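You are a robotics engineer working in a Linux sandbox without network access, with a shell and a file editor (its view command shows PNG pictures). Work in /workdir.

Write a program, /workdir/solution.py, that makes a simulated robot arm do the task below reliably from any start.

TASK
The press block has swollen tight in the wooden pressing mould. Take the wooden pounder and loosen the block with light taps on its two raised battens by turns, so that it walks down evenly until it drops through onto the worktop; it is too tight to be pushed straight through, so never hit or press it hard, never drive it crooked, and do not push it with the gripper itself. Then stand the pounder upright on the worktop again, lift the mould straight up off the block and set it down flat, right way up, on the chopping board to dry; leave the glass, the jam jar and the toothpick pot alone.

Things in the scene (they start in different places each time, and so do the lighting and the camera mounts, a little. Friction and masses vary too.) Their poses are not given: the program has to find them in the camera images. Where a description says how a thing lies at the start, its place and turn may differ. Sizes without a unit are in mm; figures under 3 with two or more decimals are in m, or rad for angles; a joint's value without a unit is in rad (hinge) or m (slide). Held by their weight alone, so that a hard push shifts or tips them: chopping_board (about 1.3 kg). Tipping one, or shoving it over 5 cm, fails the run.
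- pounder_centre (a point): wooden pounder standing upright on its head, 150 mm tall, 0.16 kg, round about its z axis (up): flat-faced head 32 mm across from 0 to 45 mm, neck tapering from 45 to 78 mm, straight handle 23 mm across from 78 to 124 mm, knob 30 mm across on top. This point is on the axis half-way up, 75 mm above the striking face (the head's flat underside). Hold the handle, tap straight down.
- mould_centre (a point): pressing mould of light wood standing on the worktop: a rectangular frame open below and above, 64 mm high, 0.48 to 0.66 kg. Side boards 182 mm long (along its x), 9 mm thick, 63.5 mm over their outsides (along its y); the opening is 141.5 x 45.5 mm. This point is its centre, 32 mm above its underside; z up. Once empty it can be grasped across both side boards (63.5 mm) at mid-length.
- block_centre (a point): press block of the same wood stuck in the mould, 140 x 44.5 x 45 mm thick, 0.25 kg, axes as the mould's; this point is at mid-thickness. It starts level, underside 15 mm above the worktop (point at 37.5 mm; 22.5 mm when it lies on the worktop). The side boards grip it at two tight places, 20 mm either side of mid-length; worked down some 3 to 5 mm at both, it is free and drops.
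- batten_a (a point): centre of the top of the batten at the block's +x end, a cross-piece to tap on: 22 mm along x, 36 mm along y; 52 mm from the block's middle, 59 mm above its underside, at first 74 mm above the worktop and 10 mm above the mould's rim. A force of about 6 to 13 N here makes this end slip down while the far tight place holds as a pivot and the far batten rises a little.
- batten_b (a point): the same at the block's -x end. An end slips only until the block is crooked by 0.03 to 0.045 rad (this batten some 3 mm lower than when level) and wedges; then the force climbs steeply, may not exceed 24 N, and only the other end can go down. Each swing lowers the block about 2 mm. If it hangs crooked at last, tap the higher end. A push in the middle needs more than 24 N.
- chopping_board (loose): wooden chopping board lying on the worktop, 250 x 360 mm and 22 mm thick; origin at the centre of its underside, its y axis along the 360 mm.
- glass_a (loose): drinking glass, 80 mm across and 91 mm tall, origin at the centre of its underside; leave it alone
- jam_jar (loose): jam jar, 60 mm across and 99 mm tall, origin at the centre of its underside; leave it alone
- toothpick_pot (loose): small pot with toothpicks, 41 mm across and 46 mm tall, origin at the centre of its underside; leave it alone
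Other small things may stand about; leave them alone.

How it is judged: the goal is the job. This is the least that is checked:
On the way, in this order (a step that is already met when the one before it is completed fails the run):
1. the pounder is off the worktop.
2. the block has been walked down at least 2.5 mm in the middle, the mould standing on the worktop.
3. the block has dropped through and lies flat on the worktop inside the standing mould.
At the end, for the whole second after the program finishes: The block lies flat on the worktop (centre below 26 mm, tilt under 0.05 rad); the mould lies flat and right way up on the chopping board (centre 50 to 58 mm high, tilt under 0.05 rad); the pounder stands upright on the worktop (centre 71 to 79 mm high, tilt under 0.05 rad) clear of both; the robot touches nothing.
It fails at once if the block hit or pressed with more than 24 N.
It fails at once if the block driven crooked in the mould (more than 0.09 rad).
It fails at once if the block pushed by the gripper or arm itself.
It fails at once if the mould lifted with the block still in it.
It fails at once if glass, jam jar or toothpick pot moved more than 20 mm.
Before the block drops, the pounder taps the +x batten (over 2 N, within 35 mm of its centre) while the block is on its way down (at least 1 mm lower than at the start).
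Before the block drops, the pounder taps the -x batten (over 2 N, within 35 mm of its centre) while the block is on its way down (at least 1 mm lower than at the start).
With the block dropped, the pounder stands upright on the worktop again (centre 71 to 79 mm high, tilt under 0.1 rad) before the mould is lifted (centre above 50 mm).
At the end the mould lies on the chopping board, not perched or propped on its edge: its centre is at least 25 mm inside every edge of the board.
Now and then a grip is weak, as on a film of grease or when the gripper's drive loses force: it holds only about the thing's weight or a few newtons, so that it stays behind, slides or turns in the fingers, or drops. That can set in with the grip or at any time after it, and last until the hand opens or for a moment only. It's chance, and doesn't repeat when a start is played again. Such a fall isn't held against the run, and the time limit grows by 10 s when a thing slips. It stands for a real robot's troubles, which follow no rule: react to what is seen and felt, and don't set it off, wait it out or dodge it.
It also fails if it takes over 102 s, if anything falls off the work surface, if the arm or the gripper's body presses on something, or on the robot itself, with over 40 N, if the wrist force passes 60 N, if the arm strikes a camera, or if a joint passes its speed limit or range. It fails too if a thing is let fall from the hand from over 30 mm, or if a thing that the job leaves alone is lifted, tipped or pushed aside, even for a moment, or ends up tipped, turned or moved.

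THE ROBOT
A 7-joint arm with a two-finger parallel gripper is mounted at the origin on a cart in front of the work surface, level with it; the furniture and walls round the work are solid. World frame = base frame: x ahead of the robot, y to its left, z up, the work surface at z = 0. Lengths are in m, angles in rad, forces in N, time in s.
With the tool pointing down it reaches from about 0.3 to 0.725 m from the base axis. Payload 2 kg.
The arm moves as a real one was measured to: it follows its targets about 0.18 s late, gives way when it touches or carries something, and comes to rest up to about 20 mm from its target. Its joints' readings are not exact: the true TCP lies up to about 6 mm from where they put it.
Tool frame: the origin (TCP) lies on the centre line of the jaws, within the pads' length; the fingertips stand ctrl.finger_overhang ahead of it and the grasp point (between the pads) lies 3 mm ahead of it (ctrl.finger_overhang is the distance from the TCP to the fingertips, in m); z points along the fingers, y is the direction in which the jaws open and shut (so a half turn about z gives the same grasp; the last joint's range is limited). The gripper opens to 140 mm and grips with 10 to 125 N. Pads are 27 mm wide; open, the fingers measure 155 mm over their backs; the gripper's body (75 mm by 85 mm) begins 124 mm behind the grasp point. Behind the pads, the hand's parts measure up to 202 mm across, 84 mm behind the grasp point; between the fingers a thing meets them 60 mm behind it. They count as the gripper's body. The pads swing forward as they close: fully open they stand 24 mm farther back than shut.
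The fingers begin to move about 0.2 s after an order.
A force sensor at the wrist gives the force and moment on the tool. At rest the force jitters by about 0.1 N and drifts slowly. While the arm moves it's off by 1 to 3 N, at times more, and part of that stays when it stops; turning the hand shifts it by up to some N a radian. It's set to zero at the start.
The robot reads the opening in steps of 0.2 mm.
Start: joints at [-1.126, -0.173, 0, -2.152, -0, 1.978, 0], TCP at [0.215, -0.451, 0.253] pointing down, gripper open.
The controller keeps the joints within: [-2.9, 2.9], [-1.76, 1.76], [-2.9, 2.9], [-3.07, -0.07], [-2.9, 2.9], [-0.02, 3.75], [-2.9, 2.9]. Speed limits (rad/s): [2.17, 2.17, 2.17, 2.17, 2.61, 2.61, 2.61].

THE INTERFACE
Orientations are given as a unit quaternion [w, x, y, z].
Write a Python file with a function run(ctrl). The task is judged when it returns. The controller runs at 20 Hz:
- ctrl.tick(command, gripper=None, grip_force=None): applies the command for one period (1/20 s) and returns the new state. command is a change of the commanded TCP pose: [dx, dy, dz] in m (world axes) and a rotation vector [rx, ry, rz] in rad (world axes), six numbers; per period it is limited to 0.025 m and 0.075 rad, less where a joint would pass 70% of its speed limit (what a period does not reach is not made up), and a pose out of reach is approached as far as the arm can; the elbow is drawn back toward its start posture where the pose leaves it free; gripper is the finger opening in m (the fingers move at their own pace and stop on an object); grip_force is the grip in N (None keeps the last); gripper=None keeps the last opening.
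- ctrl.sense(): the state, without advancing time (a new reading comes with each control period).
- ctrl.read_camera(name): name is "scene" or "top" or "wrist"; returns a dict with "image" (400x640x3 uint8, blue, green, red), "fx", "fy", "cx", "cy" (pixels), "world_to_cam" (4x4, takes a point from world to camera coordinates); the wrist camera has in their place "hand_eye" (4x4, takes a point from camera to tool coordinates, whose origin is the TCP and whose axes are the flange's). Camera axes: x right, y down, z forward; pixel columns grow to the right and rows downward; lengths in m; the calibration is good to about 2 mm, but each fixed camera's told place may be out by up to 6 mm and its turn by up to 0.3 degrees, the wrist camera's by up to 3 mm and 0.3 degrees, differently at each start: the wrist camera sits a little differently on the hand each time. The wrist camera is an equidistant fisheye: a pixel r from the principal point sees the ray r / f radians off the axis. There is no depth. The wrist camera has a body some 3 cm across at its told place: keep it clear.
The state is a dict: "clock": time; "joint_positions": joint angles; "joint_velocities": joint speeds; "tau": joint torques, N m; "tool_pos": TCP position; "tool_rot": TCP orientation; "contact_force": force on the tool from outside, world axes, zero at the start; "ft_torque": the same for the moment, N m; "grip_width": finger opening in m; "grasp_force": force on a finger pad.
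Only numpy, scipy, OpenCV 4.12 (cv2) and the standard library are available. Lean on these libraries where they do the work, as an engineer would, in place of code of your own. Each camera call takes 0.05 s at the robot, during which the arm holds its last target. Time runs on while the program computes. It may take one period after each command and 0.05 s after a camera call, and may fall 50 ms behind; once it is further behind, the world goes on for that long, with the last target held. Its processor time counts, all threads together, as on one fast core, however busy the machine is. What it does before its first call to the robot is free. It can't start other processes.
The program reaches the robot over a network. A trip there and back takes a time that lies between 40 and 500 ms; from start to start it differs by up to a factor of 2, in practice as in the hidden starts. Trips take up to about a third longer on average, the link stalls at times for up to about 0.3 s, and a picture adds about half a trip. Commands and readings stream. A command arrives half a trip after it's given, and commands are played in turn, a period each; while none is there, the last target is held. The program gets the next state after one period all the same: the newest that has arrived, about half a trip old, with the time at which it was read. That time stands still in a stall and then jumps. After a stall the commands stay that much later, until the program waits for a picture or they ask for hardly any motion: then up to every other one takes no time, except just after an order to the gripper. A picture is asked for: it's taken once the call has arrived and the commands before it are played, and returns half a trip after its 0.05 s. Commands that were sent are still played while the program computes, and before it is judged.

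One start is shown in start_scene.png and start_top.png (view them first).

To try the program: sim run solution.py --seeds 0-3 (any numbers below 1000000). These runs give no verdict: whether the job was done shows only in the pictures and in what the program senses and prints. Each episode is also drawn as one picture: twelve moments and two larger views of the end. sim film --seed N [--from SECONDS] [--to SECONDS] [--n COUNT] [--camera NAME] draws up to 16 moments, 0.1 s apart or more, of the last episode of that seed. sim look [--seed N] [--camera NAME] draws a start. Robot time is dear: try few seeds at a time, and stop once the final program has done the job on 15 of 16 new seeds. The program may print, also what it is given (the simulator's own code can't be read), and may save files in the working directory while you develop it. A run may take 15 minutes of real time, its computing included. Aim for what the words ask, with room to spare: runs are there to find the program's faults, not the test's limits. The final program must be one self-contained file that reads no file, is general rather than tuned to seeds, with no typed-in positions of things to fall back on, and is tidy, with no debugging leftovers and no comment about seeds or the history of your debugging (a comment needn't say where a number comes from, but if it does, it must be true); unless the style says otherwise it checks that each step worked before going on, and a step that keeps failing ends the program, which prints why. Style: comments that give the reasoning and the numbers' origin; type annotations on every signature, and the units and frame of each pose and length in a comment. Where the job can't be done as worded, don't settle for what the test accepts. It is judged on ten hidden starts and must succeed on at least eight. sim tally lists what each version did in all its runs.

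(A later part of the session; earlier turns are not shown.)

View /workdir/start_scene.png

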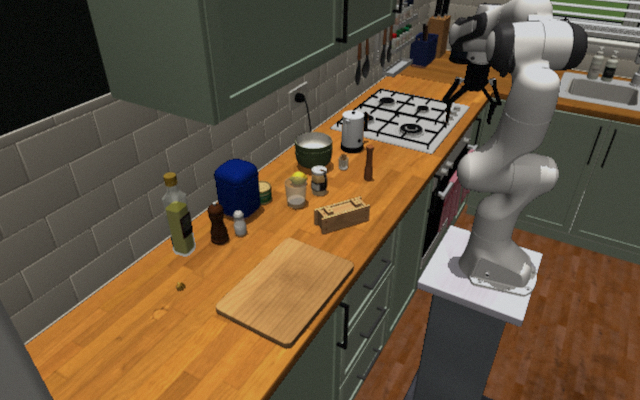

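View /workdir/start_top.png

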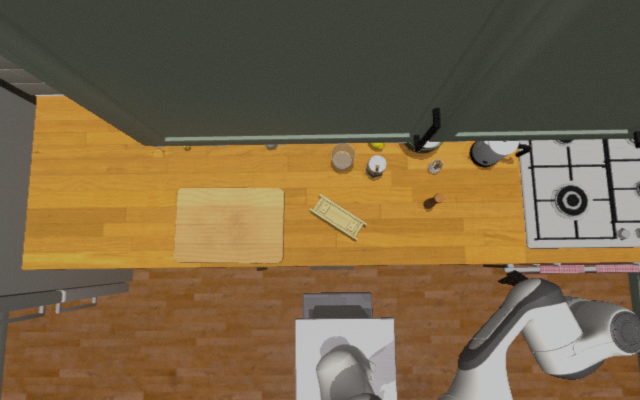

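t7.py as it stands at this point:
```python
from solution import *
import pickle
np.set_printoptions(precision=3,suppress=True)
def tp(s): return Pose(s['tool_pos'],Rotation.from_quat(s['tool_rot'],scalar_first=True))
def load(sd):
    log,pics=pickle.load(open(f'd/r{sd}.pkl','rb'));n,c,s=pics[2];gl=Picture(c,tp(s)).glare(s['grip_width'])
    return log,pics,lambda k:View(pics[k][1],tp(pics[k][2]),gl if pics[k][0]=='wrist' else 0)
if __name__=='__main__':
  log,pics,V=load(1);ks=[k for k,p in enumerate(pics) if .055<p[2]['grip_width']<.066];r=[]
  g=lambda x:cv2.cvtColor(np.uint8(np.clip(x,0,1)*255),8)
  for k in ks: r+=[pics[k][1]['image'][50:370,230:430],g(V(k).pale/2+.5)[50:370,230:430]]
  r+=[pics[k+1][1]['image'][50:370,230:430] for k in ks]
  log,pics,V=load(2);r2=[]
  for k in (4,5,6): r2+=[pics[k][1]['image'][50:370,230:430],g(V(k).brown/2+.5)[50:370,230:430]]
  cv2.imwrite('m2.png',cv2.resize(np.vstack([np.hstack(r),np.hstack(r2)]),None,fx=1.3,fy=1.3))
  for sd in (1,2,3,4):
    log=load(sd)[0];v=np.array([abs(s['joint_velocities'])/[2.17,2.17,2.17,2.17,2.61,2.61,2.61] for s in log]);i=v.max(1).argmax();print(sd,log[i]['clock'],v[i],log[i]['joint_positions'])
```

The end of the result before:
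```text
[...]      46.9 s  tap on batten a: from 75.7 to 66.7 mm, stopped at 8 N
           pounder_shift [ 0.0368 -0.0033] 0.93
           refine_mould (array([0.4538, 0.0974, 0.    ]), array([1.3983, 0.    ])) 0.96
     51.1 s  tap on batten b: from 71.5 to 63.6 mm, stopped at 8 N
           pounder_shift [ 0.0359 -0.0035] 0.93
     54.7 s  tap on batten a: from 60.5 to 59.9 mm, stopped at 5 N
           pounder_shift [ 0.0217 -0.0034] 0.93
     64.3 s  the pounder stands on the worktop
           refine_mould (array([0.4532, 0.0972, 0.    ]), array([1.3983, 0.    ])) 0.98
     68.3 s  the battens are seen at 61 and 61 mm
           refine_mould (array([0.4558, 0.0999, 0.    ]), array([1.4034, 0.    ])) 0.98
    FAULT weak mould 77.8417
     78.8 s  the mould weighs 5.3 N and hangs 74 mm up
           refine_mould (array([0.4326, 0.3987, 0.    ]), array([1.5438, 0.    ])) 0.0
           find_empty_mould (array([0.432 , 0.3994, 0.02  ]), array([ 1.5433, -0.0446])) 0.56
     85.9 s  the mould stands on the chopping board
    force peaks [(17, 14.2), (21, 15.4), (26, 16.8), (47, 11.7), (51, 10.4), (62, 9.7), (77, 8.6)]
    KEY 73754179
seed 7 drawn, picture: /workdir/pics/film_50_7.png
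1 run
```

```bash
cd /workdir; python3 -c "
import pickle
for sd,ts in((7,(7,8,8.5,9,9.5,24,24.5,25,26,27,78,78.6,80)),(15,(73,74,76))):
  log=pickle.load(open(f'd/r{sd}.pkl','rb'))[0]
  print([(t,round(s['grasp_force']),round(s['grip_width']*1e3,1)) for t in ts for s in [min(log,key=lambda s:abs(s['clock']-t))]])
"; awk 'length>100{print FILENAME": "FNR}' solution.py; sed -n '/^# -* the job/,$p' solution.py
```

```text
[(7, 0, 69.9), (8, 88, 19.7), (8.5, 21, 22.1), (9, 117, 18.9), (9.5, 117, 18.9), (24, 117, 18.9), (24.5, 68, 20.5), (25, 68, 20.5), (26, 17, 22.3), (27, 17, 22.3), (78, 121, 61.5), (78.6, 68, 62.3), (80, 68, 62.3)]
[(73, 121, 61.5), (74, 68, 62.3), (76, 68, 62.3)]
solution.py: 113
solution.py: 175
solution.py: 379
solution.py: 823
solution.py: 911
# ---------------------------------------------------------------- the job

ATTEMPTS = 4
# Upright jaws would close on the knob. Leaning 36 degrees they cross the straight handle, the knob
# catches a pounder that slides, and the wrist camera sees all of it. Coming from the front right
# keeps the joints well inside their ranges and the wrist clear of the wall cupboard.
POUNDER_HAND = hand(np.radians(65), np.radians(36))
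HANDLE_GRIP = 0.097  # TCP height above the striking face: the pads cover the straight part
POUNDER_OPENING, MOULD_OPENING = 0.07, 0.095
TRAVEL_HEIGHT = BATTEN_START + 0.022  # of the striking face; the arm sags up to 12 mm (measured)
# A tap ends when the batten wedges, or else at TAP_FORCE, just above the 13 N that an end may need.
# Only if the block then fails to move is it raised, to a value that leaves room below the 24 N
# limit for the overshoot (up to 4 N, measured).
TAP_FORCE, MAX_TAP_FORCE = 13.5, 16.5
MAX_TAPS = 12  # 5 or 6 do it (measured)
MOULD_GRIP = 0.036  # TCP height above the mould's underside, which leaves the fingertips 14 mm
MOULD_CLEAR = BATTEN_DROPPED + 0.012  # height of the mould's underside that clears the block
SAG = 0.018  # of the arm as it lifts the mould (measured)
# Where the mould goes, board frame: a little to the front, away from the cupboard, and a little
# to the right, for a short carry; all of it stays 45 mm or more inside the edges.
BOARD_SPOT = np.array([-0.03, -0.04, BOARD_HEIGHT])


def lowest_point(mould: Pose) -> float:
    """Height (m) of the lowest corner of the mould in that pose."""
    return float(mould.apply(FULL_MOULD)[..., 2].min())


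class Job:
    """The steps of the job and what is known of the scene."""

    def __init__(self, ctrl: Any) -> None:
        self.arm = Arm(ctrl)
        self.arm.step(gripper=POUNDER_OPENING)
        top, scene = self.arm.look("top"), self.arm.look("scene")
        self.board, self.mould = find_board(top), find_mould(top)
        self.pounder = find_pounder([top, scene])  # where it stands, or last stood
        self.gripped = frame(0, 0)  # the pounder as it was gripped, tool frame
        self.seen_gripped = np.zeros(2)  # the shift (rad, m) that the camera showed even then
        self.shift = np.zeros(2)  # how far it has slipped since (rad, m)
        self.end = -1  # the batten to tap next: the sign of its x in the mould frame

    def report(self, news: str) -> None:
        print(f"{self.arm.state['clock']:5.1f} s  {news}")

    def do(self) -> None:
        self.sight_pounder()
        for _ in range(ATTEMPTS):
            self.take_pounder()
            felt_drop = self.walk_block_down()
            self.stand_pounder()
            if felt_drop:
                if self.block_is_down():
                    self.move_mould()
                    return
                self.sight_pounder()
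        raise StepFailed("the block could not be tapped through")

    # ------------------------------------------------------------ the pounder

    def at_handle(self, back: float = 0.0) -> Pose:
        """TCP pose on the standing pounder's handle, or drawn `back` m and a little up from it."""
        return Pose(self.pounder.pos + (HANDLE_GRIP + back / 3) * UP
                    - POUNDER_HAND.apply(UP * back), POUNDER_HAND)

    @property
    def held(self) -> Pose:
        """The pounder's pose in the tool frame."""
        return slipped(self.gripped, self.shift)

    def face_at(self, point: np.ndarray) -> Pose:
        """TCP pose that holds the pounder upright with its striking face at `point` (m).

        The hand makes up for at most 0.35 rad of turn, to keep the wrist camera off the worktop.
        """
        rot = slipped(self.gripped, [np.clip(self.shift[0], -0.35, 0.35), 0.0]).rot.inv()
        return Pose(point - rot.apply(self.held.pos), rot)

    def sight_pounder(self) -> None:
        """With open jaws, draw back from the pounder, see that it stands, and measure where."""
        arm = self.arm
        for _ in range(2):
            arm.move(self.at_handle(back=0.1))
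            view = arm.look()
            pose, match = refine_pounder(view, self.pounder)
            if match > 0.6:
                self.pounder = pose
                return
            self.pounder = find_pounder([view, arm.look("scene")])
        raise StepFailed("the pounder does not stand on the worktop")

    def grip_is_sound(self, view: View) -> bool:
        """Update the pounder's pose in the hand; False if the grip has let it slip."""
        seen, match = pounder_shift(view, self.gripped)
        if match < 0.5 or not self.arm.holds(HANDLE_WIDTH):
            return False
        change = seen - self.seen_gripped - self.shift
        self.shift = self.shift + change
        # In a sound grip it seems to move by up to 0.02 rad and 1 mm between pictures (measured).
        return bool(np.all(abs(change) < [0.06, 0.003]) and abs(self.shift[0]) < 0.15
                    and self.arm.grips_firmly())

    def take_pounder(self) -> None:
        """Grip the sighted pounder by its handle and lift it a little."""
        arm = self.arm
        for _ in range(ATTEMPTS):
            arm.move(self.at_handle(), 0.17)
            arm.settle([0.003, 0.003, 0.003, 0.012, 0.012, 0.03])
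            if arm.close(HANDLE_WIDTH):
                view = arm.look()
                self.pounder = refine_pounder(view, self.pounder)[0]  # the jaws have centred it
                self.gripped, self.shift = view.tool.inv() * self.pounder, np.zeros(2)
                self.seen_gripped = pounder_shift(view, self.gripped)[0]
                arm.move(self.face_at(self.pounder.pos + UP * 0.035), 0.15)
                if self.grip_is_sound(arm.look()):
                    self.report("the pounder is in the hand")
                    return
                if arm.holds(HANDLE_WIDTH):
                    arm.descend(arm.tool.pos[2], view.tool.pos[2] - 0.01, 3.0)
            self.report("the grip on the pounder failed")
            arm.open(POUNDER_OPENING)
            self.sight_pounder()
        raise StepFailed("the pounder could not be picked up")

    def stand_pounder(self) -> None:
        """Stand the pounder where it came from, let go, and see that it stands."""
        arm = self.arm
        home = self.pounder.pos
        arm.move(self.face_at(home + UP * 0.03), via=self.face_at(home + UP * 0.17).pos,
                 carrying=HANDLE_WIDTH)
        for _ in range(3):  # a pounder that has turned is set upright and looked at again
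            before = self.shift
            self.grip_is_sound(arm.look())
            if abs(self.shift[0] - before[0]) < 0.04:
                break
            arm.move(self.face_at(home + UP * 0.03))
        if arm.holds(HANDLE_WIDTH):
            arm.rest()
            standing = self.face_at(home).pos[2]
            if not arm.descend(standing + 0.01, standing - 0.02, 3.0).firm:
                self.report("the pounder did not meet the worktop firmly")
            self.pounder = frame(*(arm.tool * self.held).pos[:2])
        else:
            self.report("the pounder has dropped")
            arm.move(arm.goal.shifted(UP * 0.03))
        arm.open(POUNDER_OPENING)
        self.sight_pounder()
        self.report("the pounder stands on the worktop")

    # ------------------------------------------------------------ the block

    def over_batten(self, height: float) -> Pose:
        """TCP pose with the striking face over the next batten, `height` m above the worktop."""
        return self.face_at(self.mould.apply([self.end * BATTEN_X, 0.0, height]))

    def tap(self, top: float, force: float) -> tuple[float, float, np.ndarray] | None:
        """Tap the next batten, which is no higher than `top` m, with at most about `force` N.

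        Returns the striking face's heights (m) at first touch and at the end, and the level error
        (m) with which it came to lie on the batten; or None if the grip lost its force.
        """
        arm = self.arm
        reach = self.over_batten(0.0).pos[2]  # from the striking face up to the TCP

        def enough(touch: Touch) -> bool:
            """The end has given way and then wedged, or there is no batten above the rim."""
            wedged = touch.first - touch.heights[-1] > 0.002 and touch.loads[-1] > 7.0
            sunk = touch.first - reach < MOULD_HEIGHT + 0.0015
            done = touch.rise > 3.0 and (sunk or (wedged and force == TAP_FORCE))
            return done or not arm.grips_firmly()

        touch = arm.descend(reach + top + 0.006, reach + BATTEN_DROPPED - 0.005, force, enough)
        first, last, sound = touch.first - reach, touch.heights[-1] - reach, arm.grips_firmly()
        miss = self.mould.apply([self.end * BATTEN_X, 0.0, 0.0]) - (arm.tool * self.held).pos
        self.report(f"tap on batten {'a' if self.end > 0 else 'b'}: from {first * 1000:.1f} to "
                    f"{last * 1000:.1f} mm, stopped at {touch.loads[-1]:.0f} N")
        arm.move(self.over_batten(TRAVEL_HEIGHT))
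        return (first, last, miss[:2]) if sound else None

    def walk_block_down(self) -> bool:
        """Tap the battens by turns until the block is felt to be down; False if the grip fails."""
        arm = self.arm
        arm.move(self.over_batten(TRAVEL_HEIGHT), carrying=HANDLE_WIDTH,
                 via=self.face_at(self.pounder.pos + UP * 0.14).pos)
        force = TAP_FORCE
        depth = {-1: BATTEN_START, 1: BATTEN_START}  # height (m) that each batten was driven to
        aim = {-1: arm.offset[:2].copy(), 1: arm.offset[:2].copy()}  # level offset (m) for each
        for _ in range(MAX_TAPS):
            view = arm.look()
            if not self.grip_is_sound(view):
                self.report("the pounder has slipped in the hand")
                return False
            if self.end < 0:  # from over the -x batten the camera sees the whole mould
                pose, match = refine_mould(view, self.mould, self.board)
                if match < 0.7:
                    raise StepFailed("the mould is not where it was")
                self.mould = pose
            arm.offset[:2] = aim[self.end]
            arm.goal = self.over_batten(TRAVEL_HEIGHT)
            # A tap on the other end raises this one by 3 to 4 mm (measured).
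            tapped = self.tap(depth[self.end] + 0.004, force)
            if tapped is None:
                self.report("the grip on the pounder has gone weak")
                return False
            first, last, miss = tapped
            # A block that is still held has its higher batten above the rim, and neither below it.
            if first < MOULD_HEIGHT + 0.0015 or last < MOULD_HEIGHT - 0.003:
                return True
            if last > depth[self.end] - 0.001:
                force = min(force + 1.5, MAX_TAP_FORCE)
            depth[self.end] = last
            aim[self.end] += 0.6 * np.clip(miss, -0.008, 0.008)
            self.end = -self.end
            arm.move(self.over_batten(TRAVEL_HEIGHT), carrying=HANDLE_WIDTH)
        self.report("the block has not dropped")
        return False

    def block_is_down(self) -> bool:
        """Look into the mould, since lifting it with the block still stuck would spoil the job."""
        arm = self.arm
        arm.move(Pose(self.mould.pos + [-0.02, -0.03, 0.2], POUNDER_HAND))
        view = arm.look()
        self.mould, match = refine_mould(view, self.mould, self.board)
        heights = batten_heights(view, self.mould)
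        if match < 0.7 or np.isnan(heights).all():
            raise StepFailed("the block is not to be seen in the mould")
        self.report(f"the battens are seen at {heights[0] * 1000:.0f} and {heights[1] * 1000:.0f} mm")
        self.end = 1 if np.nanargmax(heights) else -1
        # Fallen, both are seen at 58 to 62 mm (measured); held, the higher one is above the rim.
        return bool(np.nanmax(heights) < MOULD_HEIGHT + 0.001)

    # ------------------------------------------------------------ the mould

    def at_mould(self, height: float) -> Pose:
        """TCP pose `height` m above the mould's underside, square to it, jaws across its sides."""
        return self.mould * Pose(UP * height, hand(0.0))

    def sight_mould(self, block: np.ndarray, disturbed: bool) -> None:
        """Measure the mould from above; a `disturbed` one may be off the block at `block` (m)."""
        view = self.arm.look()
        level = frame(*self.mould.pos[:2], 0.0, self.mould.yaw)
        pose, match = refine_mould(view, level, self.board, perched=disturbed)
        if disturbed and (match < 0.85 or np.linalg.norm((pose.pos - block)[:2]) > 0.05):
            pose, match = find_empty_mould(view, self.board)
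        elif disturbed and pose.pos[2] < 0.012:  # not perched: a level fit is more exact
            pose, match = refine_mould(view, frame(*pose.pos[:2], 0.0, pose.yaw), self.board)
        if match < 0.35:
            raise StepFailed("the mould is not to be seen standing right way up")
        self.mould = pose

    def mould_is_on_board(self) -> bool:
        """Whether all four corners of the mould are over the board."""
        corners = (self.board.inv() * self.mould).apply(EMPTY_MOULD)[..., :2]
        return bool(np.all(abs(corners) < [BOARD_WIDTH / 2, BOARD_LENGTH / 2]))

    def lift_mould(self) -> tuple[Pose, float] | None:
        """Grip the sighted mould and lift it straight up clear of the block.

        Returns its pose in the tool frame and its weight (N), or None if the grip fails.
        """
        arm = self.arm
        arm.move(self.at_mould(MOULD_GRIP), 0.1)
        # The block has 0.5 mm of play on each side, so the jaws must be level before they close.
        arm.settle([0.002, 0.002, 0.004, 0.008, 0.008, 0.015])
        empty = arm.force()
        if not arm.close(MOULD_WIDTH):
            return None
        grip = arm.tool
        lift = max(MOULD_CLEAR - lowest_point(self.mould), 0.02)
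        arm.move(arm.goal.shifted(UP * (lift + SAG)), 0.08, trim=ALL_BUT_HEIGHT)
        view = arm.look()
        if not arm.holds(MOULD_WIDTH):
            return None
        weight = (empty - arm.force())[2]
        held = mould_in_hand(view, grip.inv() * self.mould, self.board)
        underside = lowest_point(view.tool * held)
        self.report(f"the mould weighs {weight:.1f} N and hangs {underside * 1000:.0f} mm up")
        # One that has stayed behind, is still round the block or may yet fall goes back down.
        if weight < 2.5 or underside < 0.035 or not arm.grips_firmly():
            arm.descend(arm.tool.pos[2], grip.pos[2], max(weight, 0.0) + 2.0)
            return None
        if underside < MOULD_CLEAR - 0.006:
            arm.move(arm.goal.shifted(UP * (MOULD_CLEAR - underside)), 0.1, carrying=MOULD_WIDTH)
        return held, weight

    def set_mould_down(self, held: Pose, weight: float) -> bool:
        """Carry the mould (`held`, tool frame; `weight` N) to the board; False if it is lost."""
        arm = self.arm
        # The path bends toward the robot at first, away from the glass and the jar, but keeps the
        # mould over the worktop.
        here, spot = arm.goal.pos, self.board.apply(BOARD_SPOT)
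        front = max(min(here[0] - 0.05, spot[0]), GRID_X.min() + MOULD_LENGTH / 2)
        arm.move(Pose(np.r_[spot[:2], here[2]], hand(self.board.yaw + np.pi / 2)),
                 via=np.r_[front, here[1:]], carrying=MOULD_WIDTH)
        arm.rest()
        if not arm.holds(MOULD_WIDTH):
            return False
        gap = lowest_point(arm.tool * held) - BOARD_HEIGHT
        # A weak grip may have let it slide since it was seen: then feel the whole way down.
        near = arm.tool.pos[2] - (gap - 0.01 if arm.grips_firmly() else 0.0)
        touch = arm.descend(near, BOARD_HEIGHT + MOULD_GRIP - 0.01, weight)
        return touch.firm and arm.holds(MOULD_WIDTH)

    def move_mould(self) -> None:
        """Bring the mould from round the block to the board, and see that it stands there."""
        arm, block = self.arm, self.mould.pos
        arm.step(gripper=MOULD_OPENING)
        for attempt in range(ATTEMPTS):
            # Any higher, the upright wrist would come level with the cupboard (z = 0.52, measured).
            arm.move(self.at_mould(MOULD_HEIGHT + 0.04))
            self.sight_mould(block, disturbed=attempt > 0)
            lifted = self.lift_mould()
            felt_board = lifted is not None and self.set_mould_down(*lifted)
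            arm.open(MOULD_OPENING)
            # The wrist reaches 45 mm beyond the TCP; the cupboard's handle is at x = 0.56 (measured).
            x, y, _ = arm.tool.pos
            self.mould = frame(x, y, 0.0, arm.goal.yaw)
            arm.move(Pose(np.array([min(x, 0.5), y, 0.165]), hand(arm.goal.yaw)),
                     via=np.array([x, y, 0.165]))
            self.sight_mould(block, disturbed=True)
            if self.mould_is_on_board():
                self.report("the mould stands on the chopping board")
                return
            if felt_board:
                raise StepFailed("the mould was set down on the board but is not seen there")
            self.report("the grip on the mould failed")
        raise StepFailed("the mould could not be carried to the board")


def run(ctrl: Any) -> None:
    try:
        Job(ctrl).do()
    except StepFailed as why:
        print(f"Stopped: {why}")
```

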